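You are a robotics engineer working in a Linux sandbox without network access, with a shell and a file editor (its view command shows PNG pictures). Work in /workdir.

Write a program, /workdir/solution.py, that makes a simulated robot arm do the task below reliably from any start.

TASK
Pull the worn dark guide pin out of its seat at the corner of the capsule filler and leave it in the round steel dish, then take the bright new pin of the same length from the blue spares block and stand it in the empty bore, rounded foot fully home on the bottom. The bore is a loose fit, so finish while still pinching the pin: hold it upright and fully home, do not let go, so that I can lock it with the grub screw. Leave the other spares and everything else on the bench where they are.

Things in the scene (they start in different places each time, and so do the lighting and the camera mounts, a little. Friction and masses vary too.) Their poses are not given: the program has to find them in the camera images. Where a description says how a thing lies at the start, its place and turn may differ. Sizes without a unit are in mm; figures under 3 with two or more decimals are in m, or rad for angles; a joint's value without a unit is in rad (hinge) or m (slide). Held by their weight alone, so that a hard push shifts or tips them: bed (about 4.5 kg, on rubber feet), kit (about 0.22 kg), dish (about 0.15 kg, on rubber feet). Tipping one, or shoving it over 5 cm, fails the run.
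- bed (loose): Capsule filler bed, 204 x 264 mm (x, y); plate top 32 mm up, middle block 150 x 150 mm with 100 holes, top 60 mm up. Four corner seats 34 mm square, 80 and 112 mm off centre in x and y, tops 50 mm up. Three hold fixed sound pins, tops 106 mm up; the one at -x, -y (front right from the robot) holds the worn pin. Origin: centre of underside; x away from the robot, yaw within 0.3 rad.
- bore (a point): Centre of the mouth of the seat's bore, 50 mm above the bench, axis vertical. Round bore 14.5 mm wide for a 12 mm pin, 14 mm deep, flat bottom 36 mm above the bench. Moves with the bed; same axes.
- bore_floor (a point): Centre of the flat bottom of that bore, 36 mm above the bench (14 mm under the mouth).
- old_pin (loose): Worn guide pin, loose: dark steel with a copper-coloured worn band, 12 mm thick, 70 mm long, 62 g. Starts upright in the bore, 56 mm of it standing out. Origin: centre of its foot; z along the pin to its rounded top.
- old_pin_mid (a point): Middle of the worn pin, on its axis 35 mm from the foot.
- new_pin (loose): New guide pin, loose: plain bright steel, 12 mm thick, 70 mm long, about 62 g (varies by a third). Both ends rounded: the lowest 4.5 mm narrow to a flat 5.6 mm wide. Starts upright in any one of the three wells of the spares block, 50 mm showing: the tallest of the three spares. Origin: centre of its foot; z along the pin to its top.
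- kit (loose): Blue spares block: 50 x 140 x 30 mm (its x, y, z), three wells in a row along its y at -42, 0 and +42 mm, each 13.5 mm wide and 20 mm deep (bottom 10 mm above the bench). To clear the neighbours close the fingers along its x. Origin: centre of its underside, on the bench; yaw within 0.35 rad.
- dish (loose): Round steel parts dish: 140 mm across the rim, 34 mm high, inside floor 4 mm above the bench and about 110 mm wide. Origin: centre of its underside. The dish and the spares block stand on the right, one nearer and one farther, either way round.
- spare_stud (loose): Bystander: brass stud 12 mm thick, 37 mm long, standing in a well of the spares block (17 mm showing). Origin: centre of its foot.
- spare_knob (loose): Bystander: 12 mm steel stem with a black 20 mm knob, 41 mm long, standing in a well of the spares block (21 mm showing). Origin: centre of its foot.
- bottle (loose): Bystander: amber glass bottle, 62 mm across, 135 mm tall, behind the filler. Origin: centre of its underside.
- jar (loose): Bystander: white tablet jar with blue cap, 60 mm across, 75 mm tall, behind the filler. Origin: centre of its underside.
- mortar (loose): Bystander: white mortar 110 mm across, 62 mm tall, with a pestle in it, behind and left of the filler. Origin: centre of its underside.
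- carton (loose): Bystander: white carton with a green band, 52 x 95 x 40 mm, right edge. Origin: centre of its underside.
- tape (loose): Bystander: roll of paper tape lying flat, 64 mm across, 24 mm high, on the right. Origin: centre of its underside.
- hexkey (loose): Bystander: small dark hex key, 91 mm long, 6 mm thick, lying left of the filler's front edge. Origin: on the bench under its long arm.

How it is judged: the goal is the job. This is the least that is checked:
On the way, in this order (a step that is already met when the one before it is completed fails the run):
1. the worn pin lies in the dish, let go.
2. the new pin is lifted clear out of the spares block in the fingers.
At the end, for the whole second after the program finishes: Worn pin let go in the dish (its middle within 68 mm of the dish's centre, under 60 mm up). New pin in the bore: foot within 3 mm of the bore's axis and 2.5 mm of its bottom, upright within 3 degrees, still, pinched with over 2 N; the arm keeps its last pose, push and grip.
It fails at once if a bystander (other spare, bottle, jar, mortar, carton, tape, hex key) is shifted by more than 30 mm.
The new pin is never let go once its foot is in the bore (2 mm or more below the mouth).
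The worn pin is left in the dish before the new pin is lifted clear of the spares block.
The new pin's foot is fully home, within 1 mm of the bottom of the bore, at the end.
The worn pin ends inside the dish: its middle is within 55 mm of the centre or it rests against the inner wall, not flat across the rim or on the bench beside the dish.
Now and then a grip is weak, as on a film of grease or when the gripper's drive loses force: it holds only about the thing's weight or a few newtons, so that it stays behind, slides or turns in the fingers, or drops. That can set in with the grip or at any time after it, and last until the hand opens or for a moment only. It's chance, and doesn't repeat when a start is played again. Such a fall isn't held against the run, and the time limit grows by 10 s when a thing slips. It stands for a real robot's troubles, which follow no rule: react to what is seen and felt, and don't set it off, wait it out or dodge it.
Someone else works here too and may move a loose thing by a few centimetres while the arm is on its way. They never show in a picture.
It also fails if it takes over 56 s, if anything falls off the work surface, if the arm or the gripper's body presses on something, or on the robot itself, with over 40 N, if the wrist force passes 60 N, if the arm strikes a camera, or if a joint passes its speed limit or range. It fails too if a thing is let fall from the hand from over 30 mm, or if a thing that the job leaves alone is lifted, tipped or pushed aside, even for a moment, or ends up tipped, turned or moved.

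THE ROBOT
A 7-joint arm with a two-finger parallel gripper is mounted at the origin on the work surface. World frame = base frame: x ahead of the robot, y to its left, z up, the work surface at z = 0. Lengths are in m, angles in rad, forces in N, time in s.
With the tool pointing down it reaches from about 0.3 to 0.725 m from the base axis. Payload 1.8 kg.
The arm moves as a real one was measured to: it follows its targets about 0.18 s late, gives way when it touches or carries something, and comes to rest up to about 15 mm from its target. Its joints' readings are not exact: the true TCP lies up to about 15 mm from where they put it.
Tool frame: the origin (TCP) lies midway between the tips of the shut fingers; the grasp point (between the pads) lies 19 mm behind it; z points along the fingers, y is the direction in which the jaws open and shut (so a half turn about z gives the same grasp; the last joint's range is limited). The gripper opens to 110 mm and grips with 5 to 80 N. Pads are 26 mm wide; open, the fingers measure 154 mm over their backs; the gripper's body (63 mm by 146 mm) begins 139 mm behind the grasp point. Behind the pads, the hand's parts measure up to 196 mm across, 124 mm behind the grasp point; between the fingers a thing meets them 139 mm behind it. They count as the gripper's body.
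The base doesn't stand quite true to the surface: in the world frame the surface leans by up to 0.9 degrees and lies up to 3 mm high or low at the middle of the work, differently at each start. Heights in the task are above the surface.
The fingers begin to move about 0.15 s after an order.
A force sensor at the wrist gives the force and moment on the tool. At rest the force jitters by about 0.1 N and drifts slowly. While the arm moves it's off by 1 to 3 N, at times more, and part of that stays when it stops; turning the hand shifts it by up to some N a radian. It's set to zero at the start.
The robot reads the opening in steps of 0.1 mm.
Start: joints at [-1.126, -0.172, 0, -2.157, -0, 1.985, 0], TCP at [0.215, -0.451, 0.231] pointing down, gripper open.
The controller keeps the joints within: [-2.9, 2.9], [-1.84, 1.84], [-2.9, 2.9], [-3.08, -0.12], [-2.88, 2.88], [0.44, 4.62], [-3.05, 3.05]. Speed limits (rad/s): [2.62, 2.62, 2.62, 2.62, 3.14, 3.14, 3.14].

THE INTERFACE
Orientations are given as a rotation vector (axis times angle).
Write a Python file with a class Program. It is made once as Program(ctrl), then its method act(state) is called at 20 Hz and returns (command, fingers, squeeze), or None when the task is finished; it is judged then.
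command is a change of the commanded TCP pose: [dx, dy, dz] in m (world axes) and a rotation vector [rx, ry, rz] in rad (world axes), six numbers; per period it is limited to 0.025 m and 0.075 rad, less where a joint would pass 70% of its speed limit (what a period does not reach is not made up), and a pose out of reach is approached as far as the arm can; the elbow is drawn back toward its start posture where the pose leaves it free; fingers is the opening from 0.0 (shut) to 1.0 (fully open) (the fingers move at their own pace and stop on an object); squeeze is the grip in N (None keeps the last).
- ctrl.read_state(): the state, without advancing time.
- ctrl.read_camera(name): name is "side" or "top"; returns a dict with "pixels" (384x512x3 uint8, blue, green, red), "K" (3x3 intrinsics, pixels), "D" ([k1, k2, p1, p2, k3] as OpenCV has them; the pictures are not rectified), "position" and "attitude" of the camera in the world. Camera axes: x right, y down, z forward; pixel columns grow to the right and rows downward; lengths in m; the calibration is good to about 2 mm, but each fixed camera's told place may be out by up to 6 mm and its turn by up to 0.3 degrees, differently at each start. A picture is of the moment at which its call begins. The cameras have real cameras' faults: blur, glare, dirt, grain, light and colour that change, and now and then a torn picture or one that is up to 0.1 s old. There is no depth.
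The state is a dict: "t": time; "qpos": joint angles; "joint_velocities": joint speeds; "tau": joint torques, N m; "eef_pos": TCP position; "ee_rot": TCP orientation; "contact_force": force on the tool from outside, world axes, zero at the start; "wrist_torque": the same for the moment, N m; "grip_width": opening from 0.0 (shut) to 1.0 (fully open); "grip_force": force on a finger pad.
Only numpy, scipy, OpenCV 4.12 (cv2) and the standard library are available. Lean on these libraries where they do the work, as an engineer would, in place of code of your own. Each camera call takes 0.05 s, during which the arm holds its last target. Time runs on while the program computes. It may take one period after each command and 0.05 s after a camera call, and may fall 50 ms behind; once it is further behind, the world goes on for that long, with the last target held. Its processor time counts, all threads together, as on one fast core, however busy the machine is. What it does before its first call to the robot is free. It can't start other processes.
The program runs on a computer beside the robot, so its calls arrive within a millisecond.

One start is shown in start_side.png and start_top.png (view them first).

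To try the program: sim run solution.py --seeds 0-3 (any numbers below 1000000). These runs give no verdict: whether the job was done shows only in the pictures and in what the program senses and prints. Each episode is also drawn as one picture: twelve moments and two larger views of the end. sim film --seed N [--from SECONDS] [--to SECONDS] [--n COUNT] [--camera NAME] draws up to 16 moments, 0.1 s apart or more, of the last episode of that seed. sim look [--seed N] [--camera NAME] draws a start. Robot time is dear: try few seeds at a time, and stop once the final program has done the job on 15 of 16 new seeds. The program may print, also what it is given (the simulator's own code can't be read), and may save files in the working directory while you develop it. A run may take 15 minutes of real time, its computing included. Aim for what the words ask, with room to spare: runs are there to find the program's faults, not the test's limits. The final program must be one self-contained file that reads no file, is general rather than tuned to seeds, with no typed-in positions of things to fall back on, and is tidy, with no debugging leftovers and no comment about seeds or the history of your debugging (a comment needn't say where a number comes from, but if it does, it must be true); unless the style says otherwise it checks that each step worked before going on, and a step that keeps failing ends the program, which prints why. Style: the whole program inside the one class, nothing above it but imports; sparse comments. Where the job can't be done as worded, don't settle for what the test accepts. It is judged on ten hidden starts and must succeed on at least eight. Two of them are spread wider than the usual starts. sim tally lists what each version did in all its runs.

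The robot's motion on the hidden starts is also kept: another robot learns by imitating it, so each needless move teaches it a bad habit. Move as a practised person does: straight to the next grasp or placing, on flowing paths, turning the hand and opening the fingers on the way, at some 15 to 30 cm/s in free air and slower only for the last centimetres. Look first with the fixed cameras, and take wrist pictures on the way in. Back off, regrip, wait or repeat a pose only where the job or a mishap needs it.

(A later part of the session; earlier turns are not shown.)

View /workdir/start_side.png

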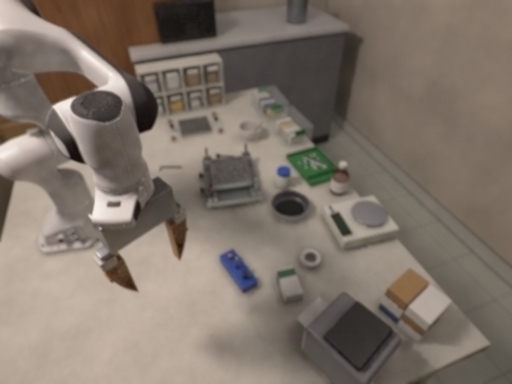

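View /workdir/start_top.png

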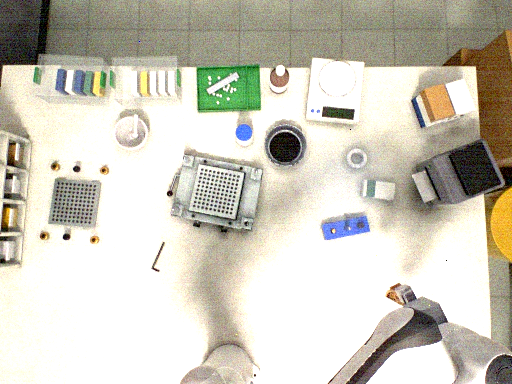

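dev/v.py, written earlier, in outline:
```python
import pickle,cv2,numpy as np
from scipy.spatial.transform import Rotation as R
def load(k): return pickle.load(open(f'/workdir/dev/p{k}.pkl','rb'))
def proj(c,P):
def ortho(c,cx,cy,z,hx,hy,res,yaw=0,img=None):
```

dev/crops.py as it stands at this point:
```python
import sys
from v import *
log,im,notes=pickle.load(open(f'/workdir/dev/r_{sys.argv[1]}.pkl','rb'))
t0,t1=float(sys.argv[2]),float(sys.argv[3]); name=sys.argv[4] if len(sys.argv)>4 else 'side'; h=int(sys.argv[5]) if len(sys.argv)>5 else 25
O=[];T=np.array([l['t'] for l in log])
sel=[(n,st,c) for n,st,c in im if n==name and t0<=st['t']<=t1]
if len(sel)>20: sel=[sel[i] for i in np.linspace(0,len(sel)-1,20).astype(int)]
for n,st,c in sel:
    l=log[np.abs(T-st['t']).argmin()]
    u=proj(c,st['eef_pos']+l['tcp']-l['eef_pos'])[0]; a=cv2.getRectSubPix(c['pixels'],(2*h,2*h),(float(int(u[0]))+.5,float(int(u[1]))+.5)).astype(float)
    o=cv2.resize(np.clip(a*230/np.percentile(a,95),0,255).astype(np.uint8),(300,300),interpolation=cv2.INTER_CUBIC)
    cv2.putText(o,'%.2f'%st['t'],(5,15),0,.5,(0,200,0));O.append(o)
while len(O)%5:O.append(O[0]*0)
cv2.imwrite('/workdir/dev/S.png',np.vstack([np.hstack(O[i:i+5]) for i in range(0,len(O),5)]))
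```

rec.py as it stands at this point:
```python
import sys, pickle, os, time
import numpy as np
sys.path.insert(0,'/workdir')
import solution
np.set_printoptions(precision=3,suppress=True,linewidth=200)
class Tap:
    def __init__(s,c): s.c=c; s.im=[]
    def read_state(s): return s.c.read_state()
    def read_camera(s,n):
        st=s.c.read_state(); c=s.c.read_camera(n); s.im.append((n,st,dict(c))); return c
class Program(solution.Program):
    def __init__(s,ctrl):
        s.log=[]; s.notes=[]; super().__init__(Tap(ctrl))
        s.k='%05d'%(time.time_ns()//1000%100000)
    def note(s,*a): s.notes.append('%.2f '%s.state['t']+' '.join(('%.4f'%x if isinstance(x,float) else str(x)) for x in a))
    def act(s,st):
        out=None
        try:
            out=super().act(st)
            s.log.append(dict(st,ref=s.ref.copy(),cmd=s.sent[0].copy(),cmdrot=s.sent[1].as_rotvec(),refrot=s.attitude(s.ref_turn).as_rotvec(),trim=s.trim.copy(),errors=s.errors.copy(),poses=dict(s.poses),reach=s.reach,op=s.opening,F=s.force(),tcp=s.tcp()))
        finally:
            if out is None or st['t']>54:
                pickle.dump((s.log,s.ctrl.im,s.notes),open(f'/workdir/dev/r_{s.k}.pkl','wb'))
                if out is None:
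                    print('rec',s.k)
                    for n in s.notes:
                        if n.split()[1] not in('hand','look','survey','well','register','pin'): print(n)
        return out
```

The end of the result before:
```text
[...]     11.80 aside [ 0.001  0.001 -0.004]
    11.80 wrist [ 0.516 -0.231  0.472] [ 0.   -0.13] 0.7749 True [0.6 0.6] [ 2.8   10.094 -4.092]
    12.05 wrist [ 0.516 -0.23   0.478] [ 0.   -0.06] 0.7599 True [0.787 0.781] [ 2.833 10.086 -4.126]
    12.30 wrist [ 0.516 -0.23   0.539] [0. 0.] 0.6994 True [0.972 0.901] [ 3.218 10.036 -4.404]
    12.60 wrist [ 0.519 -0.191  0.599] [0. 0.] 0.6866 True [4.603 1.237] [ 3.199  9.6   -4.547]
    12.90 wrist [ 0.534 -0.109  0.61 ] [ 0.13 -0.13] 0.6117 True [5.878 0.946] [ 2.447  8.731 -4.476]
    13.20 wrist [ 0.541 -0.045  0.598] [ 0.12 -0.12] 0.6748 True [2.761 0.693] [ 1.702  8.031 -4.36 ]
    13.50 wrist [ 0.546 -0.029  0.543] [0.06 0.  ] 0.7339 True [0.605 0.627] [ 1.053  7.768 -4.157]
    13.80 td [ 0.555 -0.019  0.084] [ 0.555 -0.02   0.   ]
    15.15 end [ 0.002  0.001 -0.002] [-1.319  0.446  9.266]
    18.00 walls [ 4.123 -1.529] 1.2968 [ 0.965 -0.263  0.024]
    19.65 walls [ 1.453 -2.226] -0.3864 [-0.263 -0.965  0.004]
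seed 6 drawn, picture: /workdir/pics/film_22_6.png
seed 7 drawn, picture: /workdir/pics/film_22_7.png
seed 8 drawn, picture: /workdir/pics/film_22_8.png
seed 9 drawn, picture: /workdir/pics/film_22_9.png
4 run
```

```bash
cd /workdir; sed -i "s/not in('hand',/not in('wrist','kit','hand',/" rec.py; cd dev; cat > wl.py <<'E'
from v import *
import sys
S=[]
for k in sys.argv[1:]:
    log,im,notes=pickle.load(open(f'r_{k}.pkl','rb'))
    t0=[float(n.split()[0]) for n in notes if ' td ' in n][-1]-.3; L=[l for l in log if t0<l['t']<t0+5]
    b=L[0]['poses']['bed']; bore=np.r_[b[:2],0]+R.from_euler('z',b[2]).apply([-.08,-.112,0]); h=R.from_rotvec(L[0]['ee_rot']); yaw=np.arctan2(*h.apply([1,0,0])[1::-1]); h=R.from_euler('z',yaw).inv()
    P=h.apply([l['tcp']-bore for l in L])*1e3; F=h.apply([l['F'] for l in L]); t=np.array([l['t'] for l in L])-t0
    S.append((k+' x,y,Fz/2,Fx,Fy,z/4',t,np.c_[P[:,:2],F[:,2]/2,F[:,0],F[:,1],(P[:,2]-P[-1,2])/4]))
plot(S,'T.png',H=190)
E
python3 wl.py 21220 44802 25712 09302 72894 34328 97434
```

View /workdir/dev/T.png

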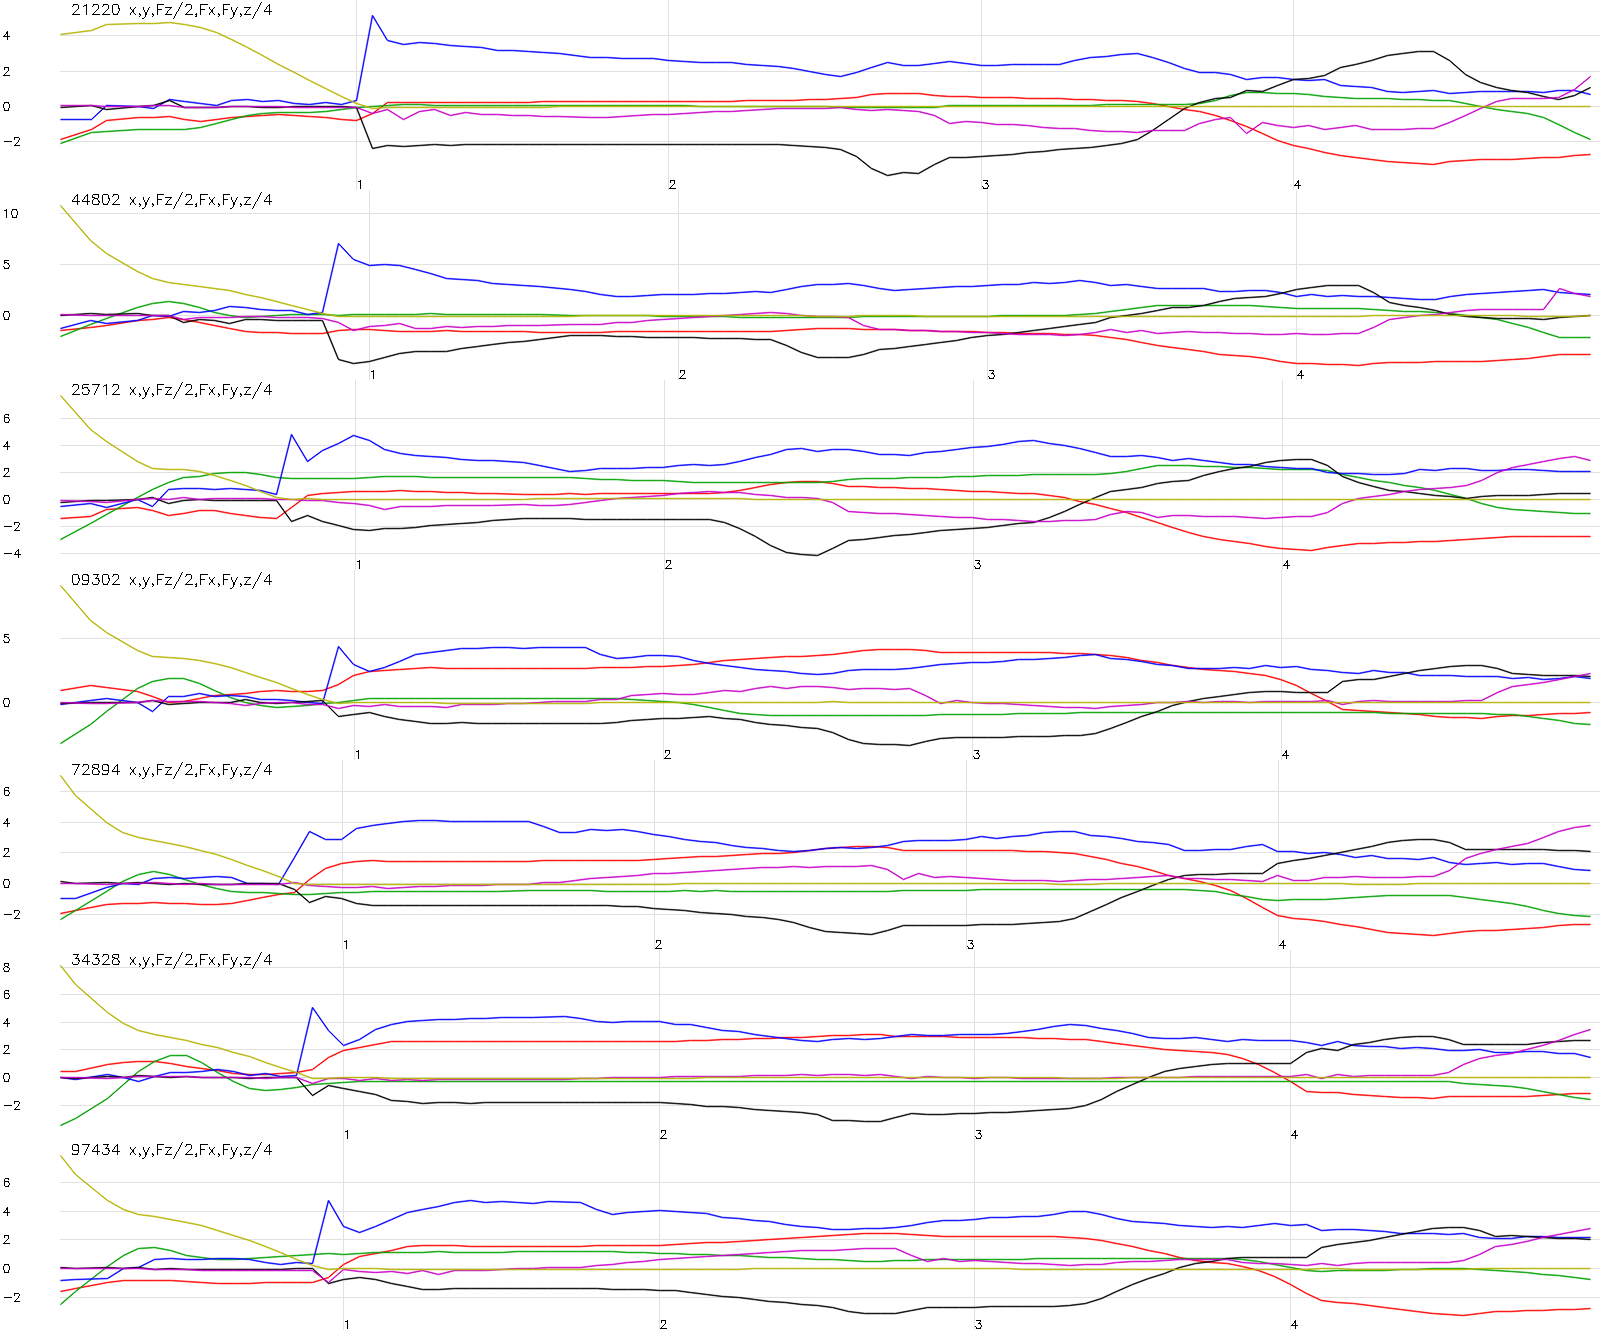

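```bash
cd /workdir; cat > rec4.py <<'E'
import sys; sys.path.insert(0,'/workdir')
import rec, numpy as np
class Program(rec.Program):
    def work(s):
        s.survey()
        while s.state['t']<44:
            s.reach=0; s.opening=.044
            yield from s.travel(lambda:(s.bore(.073),s.bore_yaw()),.118,('bed','hand'),clear=0) if s.state['t']<1 else s.wait()
            yield from s.pinch()
            if not s.holding(): s.note('empty'); return
            home=s.tcp(); s.reach=.037
            for _ in s.travel(lambda:(home+[-.1,-.03,.05],s.bore_yaw()),.12,('hand',),clear=.093,tolerance=.01): yield
            if not s.holding(): s.note('lost'); break
            yield from s.travel(lambda:(home+[0,0,.02],s.bore_yaw()),.11,('hand',),stop=False)
            if not s.holding(): s.note('lost'); break
            yield from s.touch_down(.02,3.)
            s.note('down',(s.tcp()-home)*1e3,s.width(),s.state['grip_force'])
            s.opening=.034
            while s.width()<.03: yield
            s.free()
            for i in range(6):
                s.advance(4*(home-s.tcp())); yield
            s.velocity[:]=0
        for i in range(20):
            s.picture('side');s.picture('top'); yield
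    def wait(s): yield
E
sim run rec4.py --seeds 10-11 | grep -v " td "; cat > dev/gf.py <<'E'
from v import *
import sys
S=[]
for k in sys.argv[1:]:
    log,im,notes=pickle.load(open(f'r_{k}.pkl','rb'));g=lambda k:np.array([l[k] for l in log])
    S.append((k,g('t'),np.c_[np.minimum(g('grip_width')*110,15),g('grip_force')/4,g('tcp')[:,2]*50]))
plot(S,'T.png',H=170)
E
```

```text
seed 10: stopped at 47.85 s: the program stopped with an error, or used up its computing time (47.85 s)
  peaks (forces smoothed over 0.04 s; joint_speed as a share of its limit): {'wrist_N': 7.7, 'joint_speed': 0.33}
  printed:
    Exception ignored in: <_io.BufferedWriter name='/workdir/dev/r_36864.pkl'>
    Traceback (most recent call last):
      File "/workdir/rec.py", line 23, in act
        pickle.dump((s.log,s.ctrl.im,s.notes),open(f'/workdir/dev/r_{s.k}.pkl','wb'))
    OSError: [Errno 27] File too large
    Traceback (most recent call last):
      File "/workdir/rec.py", line 23, in act
        pickle.dump((s.log,s.ctrl.im,s.notes),open(f'/workdir/dev/r_{s.k}.pkl','wb'))
        ~~~~~~~~~~~^^^^^^^^^^^^^^^^^^^^^^^^^^^^^^^^^^^^^^^^^^^^^^^^^^^^^^^^^^^^^^^^^^
    OSError: [Errno 27] File too large
seed 11: ran (11.98 s, 0.13 s of it while the program computed)
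  peaks (forces smoothed over 0.04 s; joint_speed as a share of its limit): {'wrist_N': 3.58, 'joint_speed': 0.32}
  printed:
    rec 18720
    5.05 pinch [-0. -0. -0.] [0.003 0.053 0.435] 0.0083
    7.60 lost
seed 10 drawn, picture: /workdir/pics/film_24_10.png
seed 11 drawn, picture: /workdir/pics/film_24_11.png
2 run
```

```bash
cd /workdir/dev; ls -la r_36864.pkl; python3 - <<'E'
import pickle,pickletools,io
# recover the log (first element) from the truncated pickle
class U(pickle._Unpickler): pass
u=U(open('r_36864.pkl','rb'))
try: u.load()
except Exception as e:
    st=[x for m in u.metastack for x in m]+list(u.stack)
    log=[x for x in st if isinstance(x,list) and x and isinstance(x[0],dict) and 'ref' in x[0]][0]
    pickle.dump((log,[],[]),open('r_36865.pkl','wb'))
E
rm r_36864.pkl; python3 gf.py 36865 18720 25712 09302 72894 34328 97434; python3 crops.py 18720 5 9 side 40; python3 -c "
from v import *
log,im,notes=pickle.load(open('r_18720.pkl','rb'))
for l in log:
    if 4.8<l['t']<7.3: print(round(l['t'],2),round(l['grip_width']*110,1),round(l['grip_force'],1),l['tcp'].round(4),l['F'].round(2))
"
```

View /workdir/dev/T.png

View /workdir/pics/film_24_11.png

```text
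-rw-r--r-- 1 agent agent 67108864 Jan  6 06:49 r_36864.pkl
4.85 19.3 0.0 [0.4902 0.0129 0.0717] [-0.   -0.   -0.11]
4.9 14.6 0.0 [0.4902 0.0129 0.0717] [-0.01  0.02 -0.18]
4.95 10.3 3.5 [0.4902 0.0129 0.0716] [ 0.01 -0.07 -0.04]
5.0 8.3 40.0 [0.4902 0.0129 0.0716] [ 0.02 -0.04  0.29]
5.05 8.3 40.0 [0.4902 0.0129 0.0716] [0.   0.05 0.43]
5.1 8.3 40.0 [0.4902 0.0128 0.0716] [-0.    0.05  0.84]
5.15 7.1 22.3 [0.4903 0.0128 0.0718] [-0.14  0.03 -1.23]
5.2 9.3 8.1 [0.4906 0.0126 0.0729] [-0.02  0.12 -2.57]
5.25 9.5 7.0 [0.4909 0.0121 0.076 ] [-0.01  0.14 -2.59]
5.3 9.5 6.9 [0.4914 0.0113 0.0819] [-0.01  0.14 -3.07]
5.35 9.4 6.9 [0.4918 0.0104 0.0907] [ 0.1   0.04 -2.27]
5.4 9.2 6.9 [0.492  0.0098 0.1017] [ 0.13  0.02 -0.72]
5.45 9.1 6.9 [0.492  0.0094 0.1137] [ 0.13  0.   -1.41]
5.5 8.9 6.9 [0.4915 0.0092 0.126 ] [ 0.53  0.2  -0.53]
5.55 8.9 6.9 [0.4894 0.0086 0.1378] [0.86 0.29 0.75]
5.6 8.9 6.9 [0.4847 0.0072 0.1484] [ 0.58  0.26 -0.08]
5.65 8.9 6.9 [0.4777 0.0051 0.1583] [ 0.71  0.31 -1.5 ]
5.75 8.9 6.9 [ 0.4587 -0.0008  0.1748] [-0.18 -0.03  0.38]
5.8 8.9 6.9 [ 0.4496 -0.0036  0.1808] [-0.05 -0.09  0.61]
5.9 8.9 6.9 [ 0.4313 -0.0082  0.1841] [-0.09 -0.01  1.2 ]
5.95 8.9 6.9 [ 0.4215 -0.0102  0.1814] [-0.44 -0.04  0.93]
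6.05 8.9 6.9 [ 0.4069 -0.0135  0.1686] [-0.28 -0.05 -0.71]
6.1 8.9 6.9 [ 0.4015 -0.0148  0.1599] [-0.57 -0.1   0.27]
6.2 8.9 6.9 [ 0.3953 -0.0164  0.1423] [-0.11 -0.02 -0.92]
6.25 8.9 6.9 [ 0.3931 -0.017   0.1345] [-0.33 -0.03 -3.2 ]
6.35 8.8 6.9 [ 0.3911 -0.0175  0.124 ] [-0.09  0.   -2.37]
6.4 8.8 6.9 [ 0.3907 -0.0177  0.1209] [-0.11 -0.03 -2.11]
6.45 8.8 6.9 [ 0.3907 -0.0177  0.1192] [-0.01 -0.03 -1.55]
6.5 8.8 6.9 [ 0.3908 -0.0176  0.1186] [-0.48 -0.16 -2.32]
6.55 8.8 6.9 [ 0.3925 -0.0169  0.1196] [-0.47 -0.18 -2.61]
6.6 5.4 33.8 [ 0.3962 -0.0155  0.1229] [-0.56 -0.17 -2.63]
6.65 3.8 40.0 [ 0.4021 -0.0134  0.1286] [-0.6  -0.18 -2.63]
6.7 3.7 40.0 [ 0.41   -0.0107  0.1363] [-0.45 -0.14 -3.71]
6.8 3.7 40.0 [ 0.4292 -0.0042  0.1542] [ 0.24  0.07 -1.24]
6.85 3.7 40.0 [ 0.4381 -0.0012  0.1615] [0.35 0.06 1.38]
6.95 3.7 40.0 [0.4539 0.0037 0.1679] [0.24 0.   1.67]
7.0 3.7 40.0 [0.4612 0.0059 0.1667] [0.32 0.09 1.41]
7.1 3.7 40.0 [0.473  0.0088 0.1552] [0.58 0.06 1.52]
7.15 3.7 40.0 [0.477  0.0097 0.1459] [0.38 0.09 0.08]
7.25 3.7 40.0 [0.4833 0.0108 0.1266] [ 0.34 -0.01 -1.12]
```

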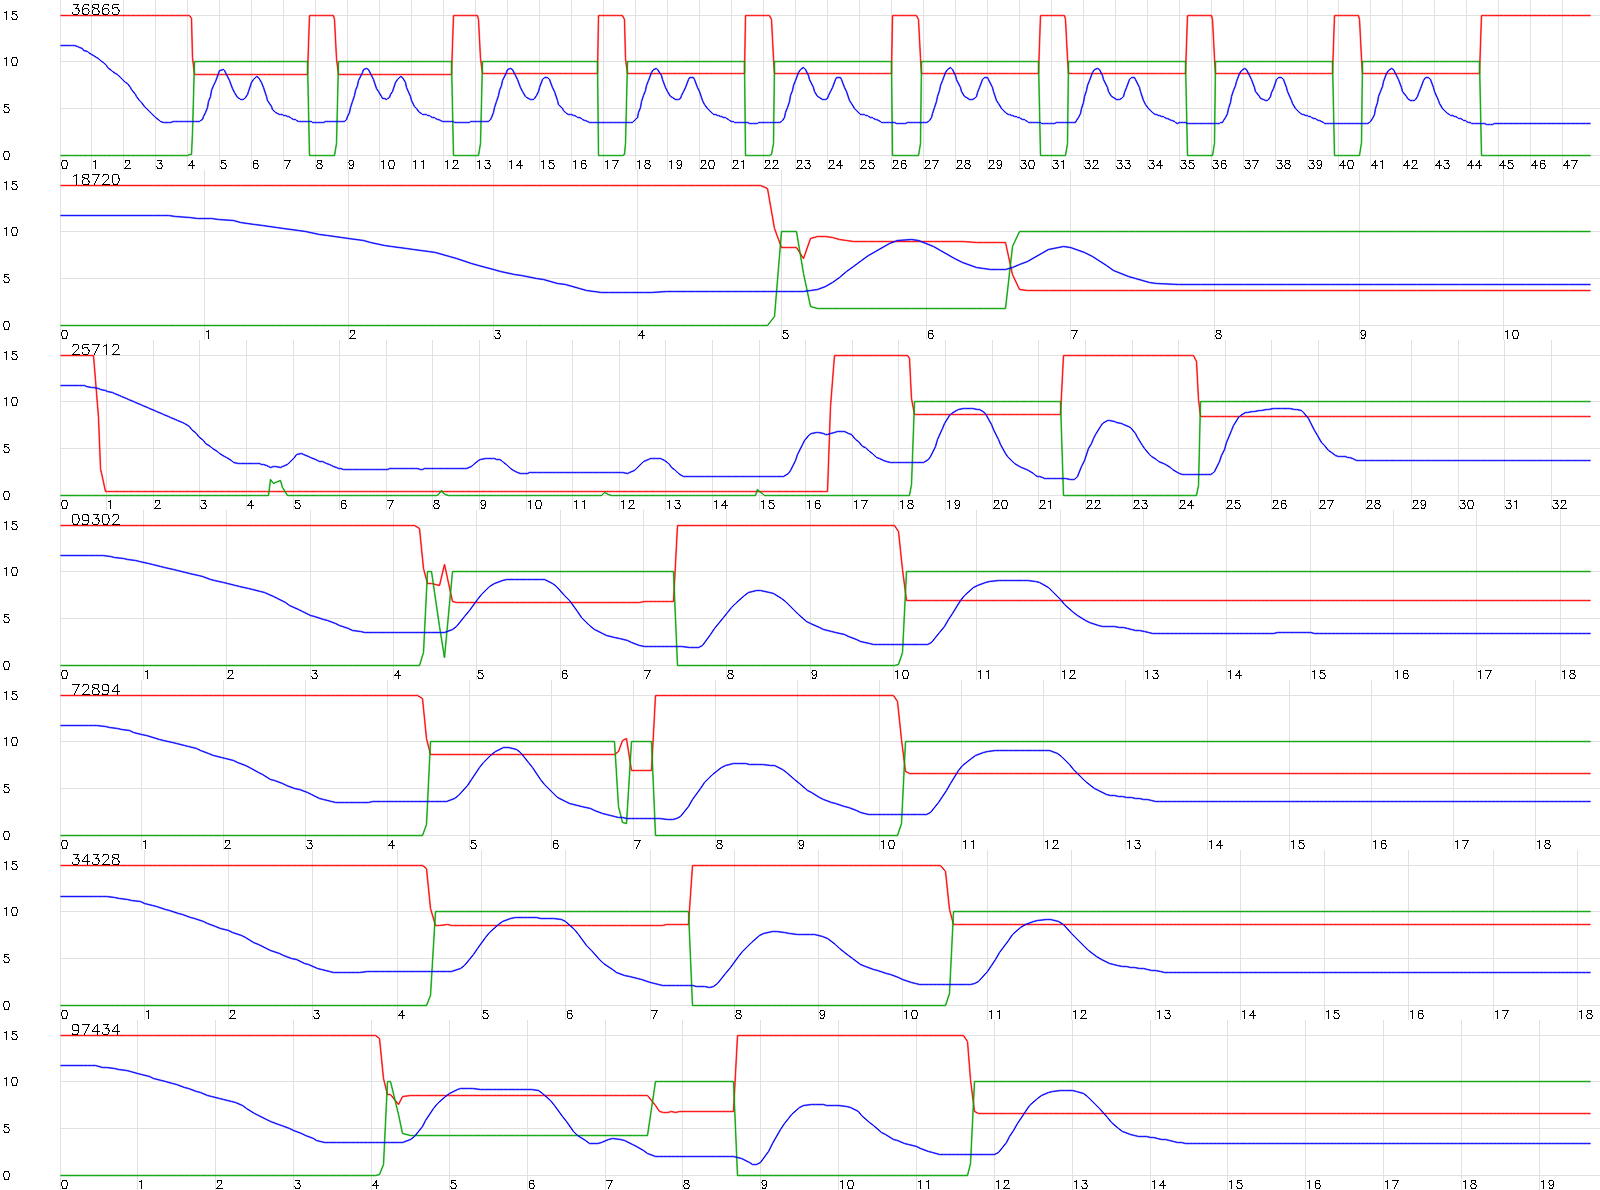

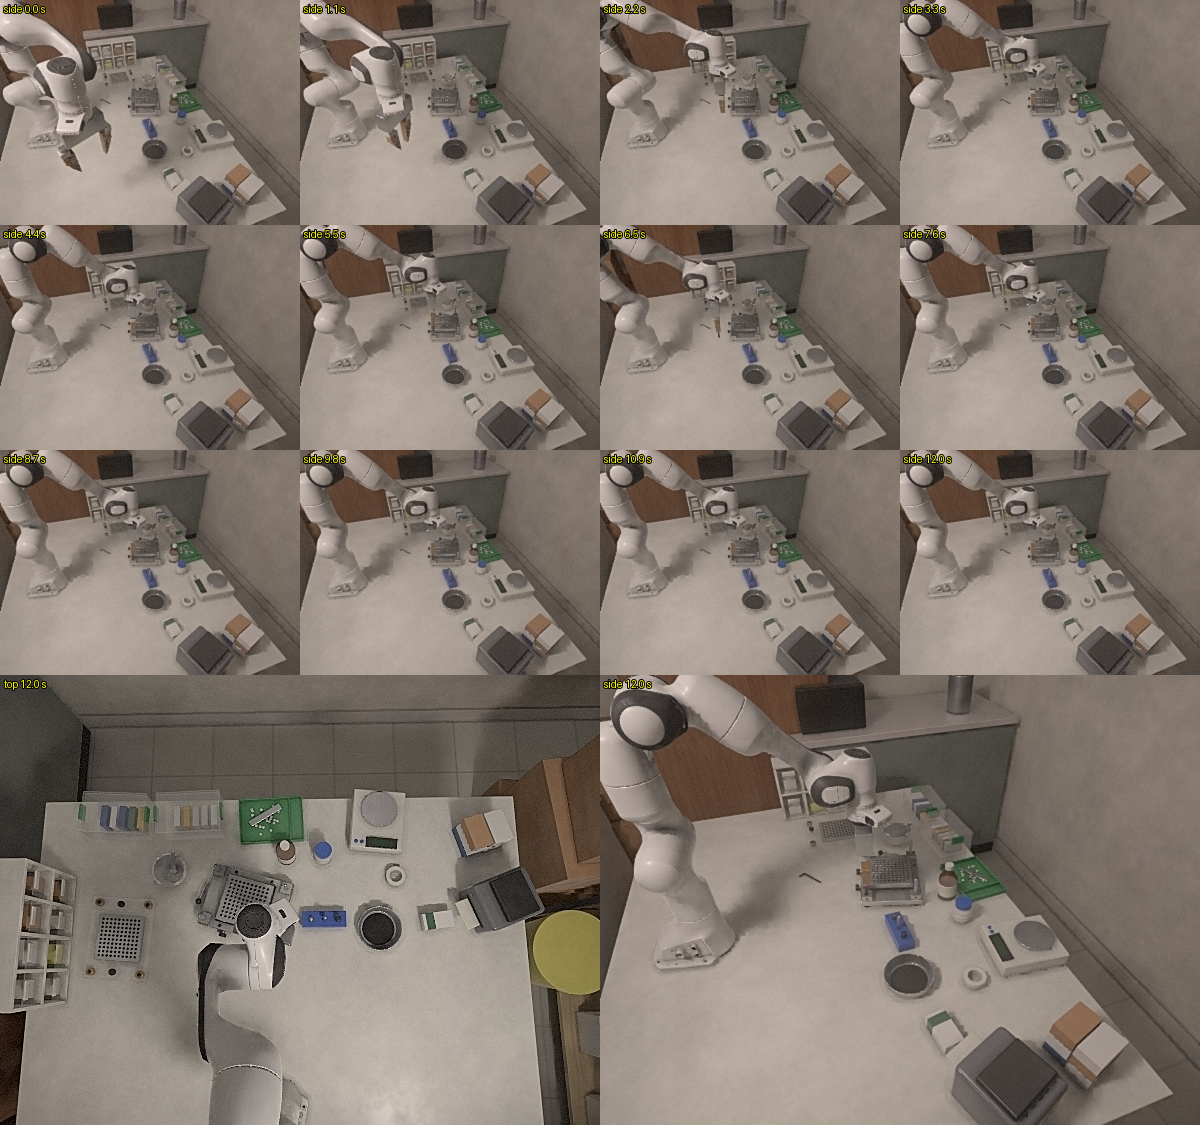

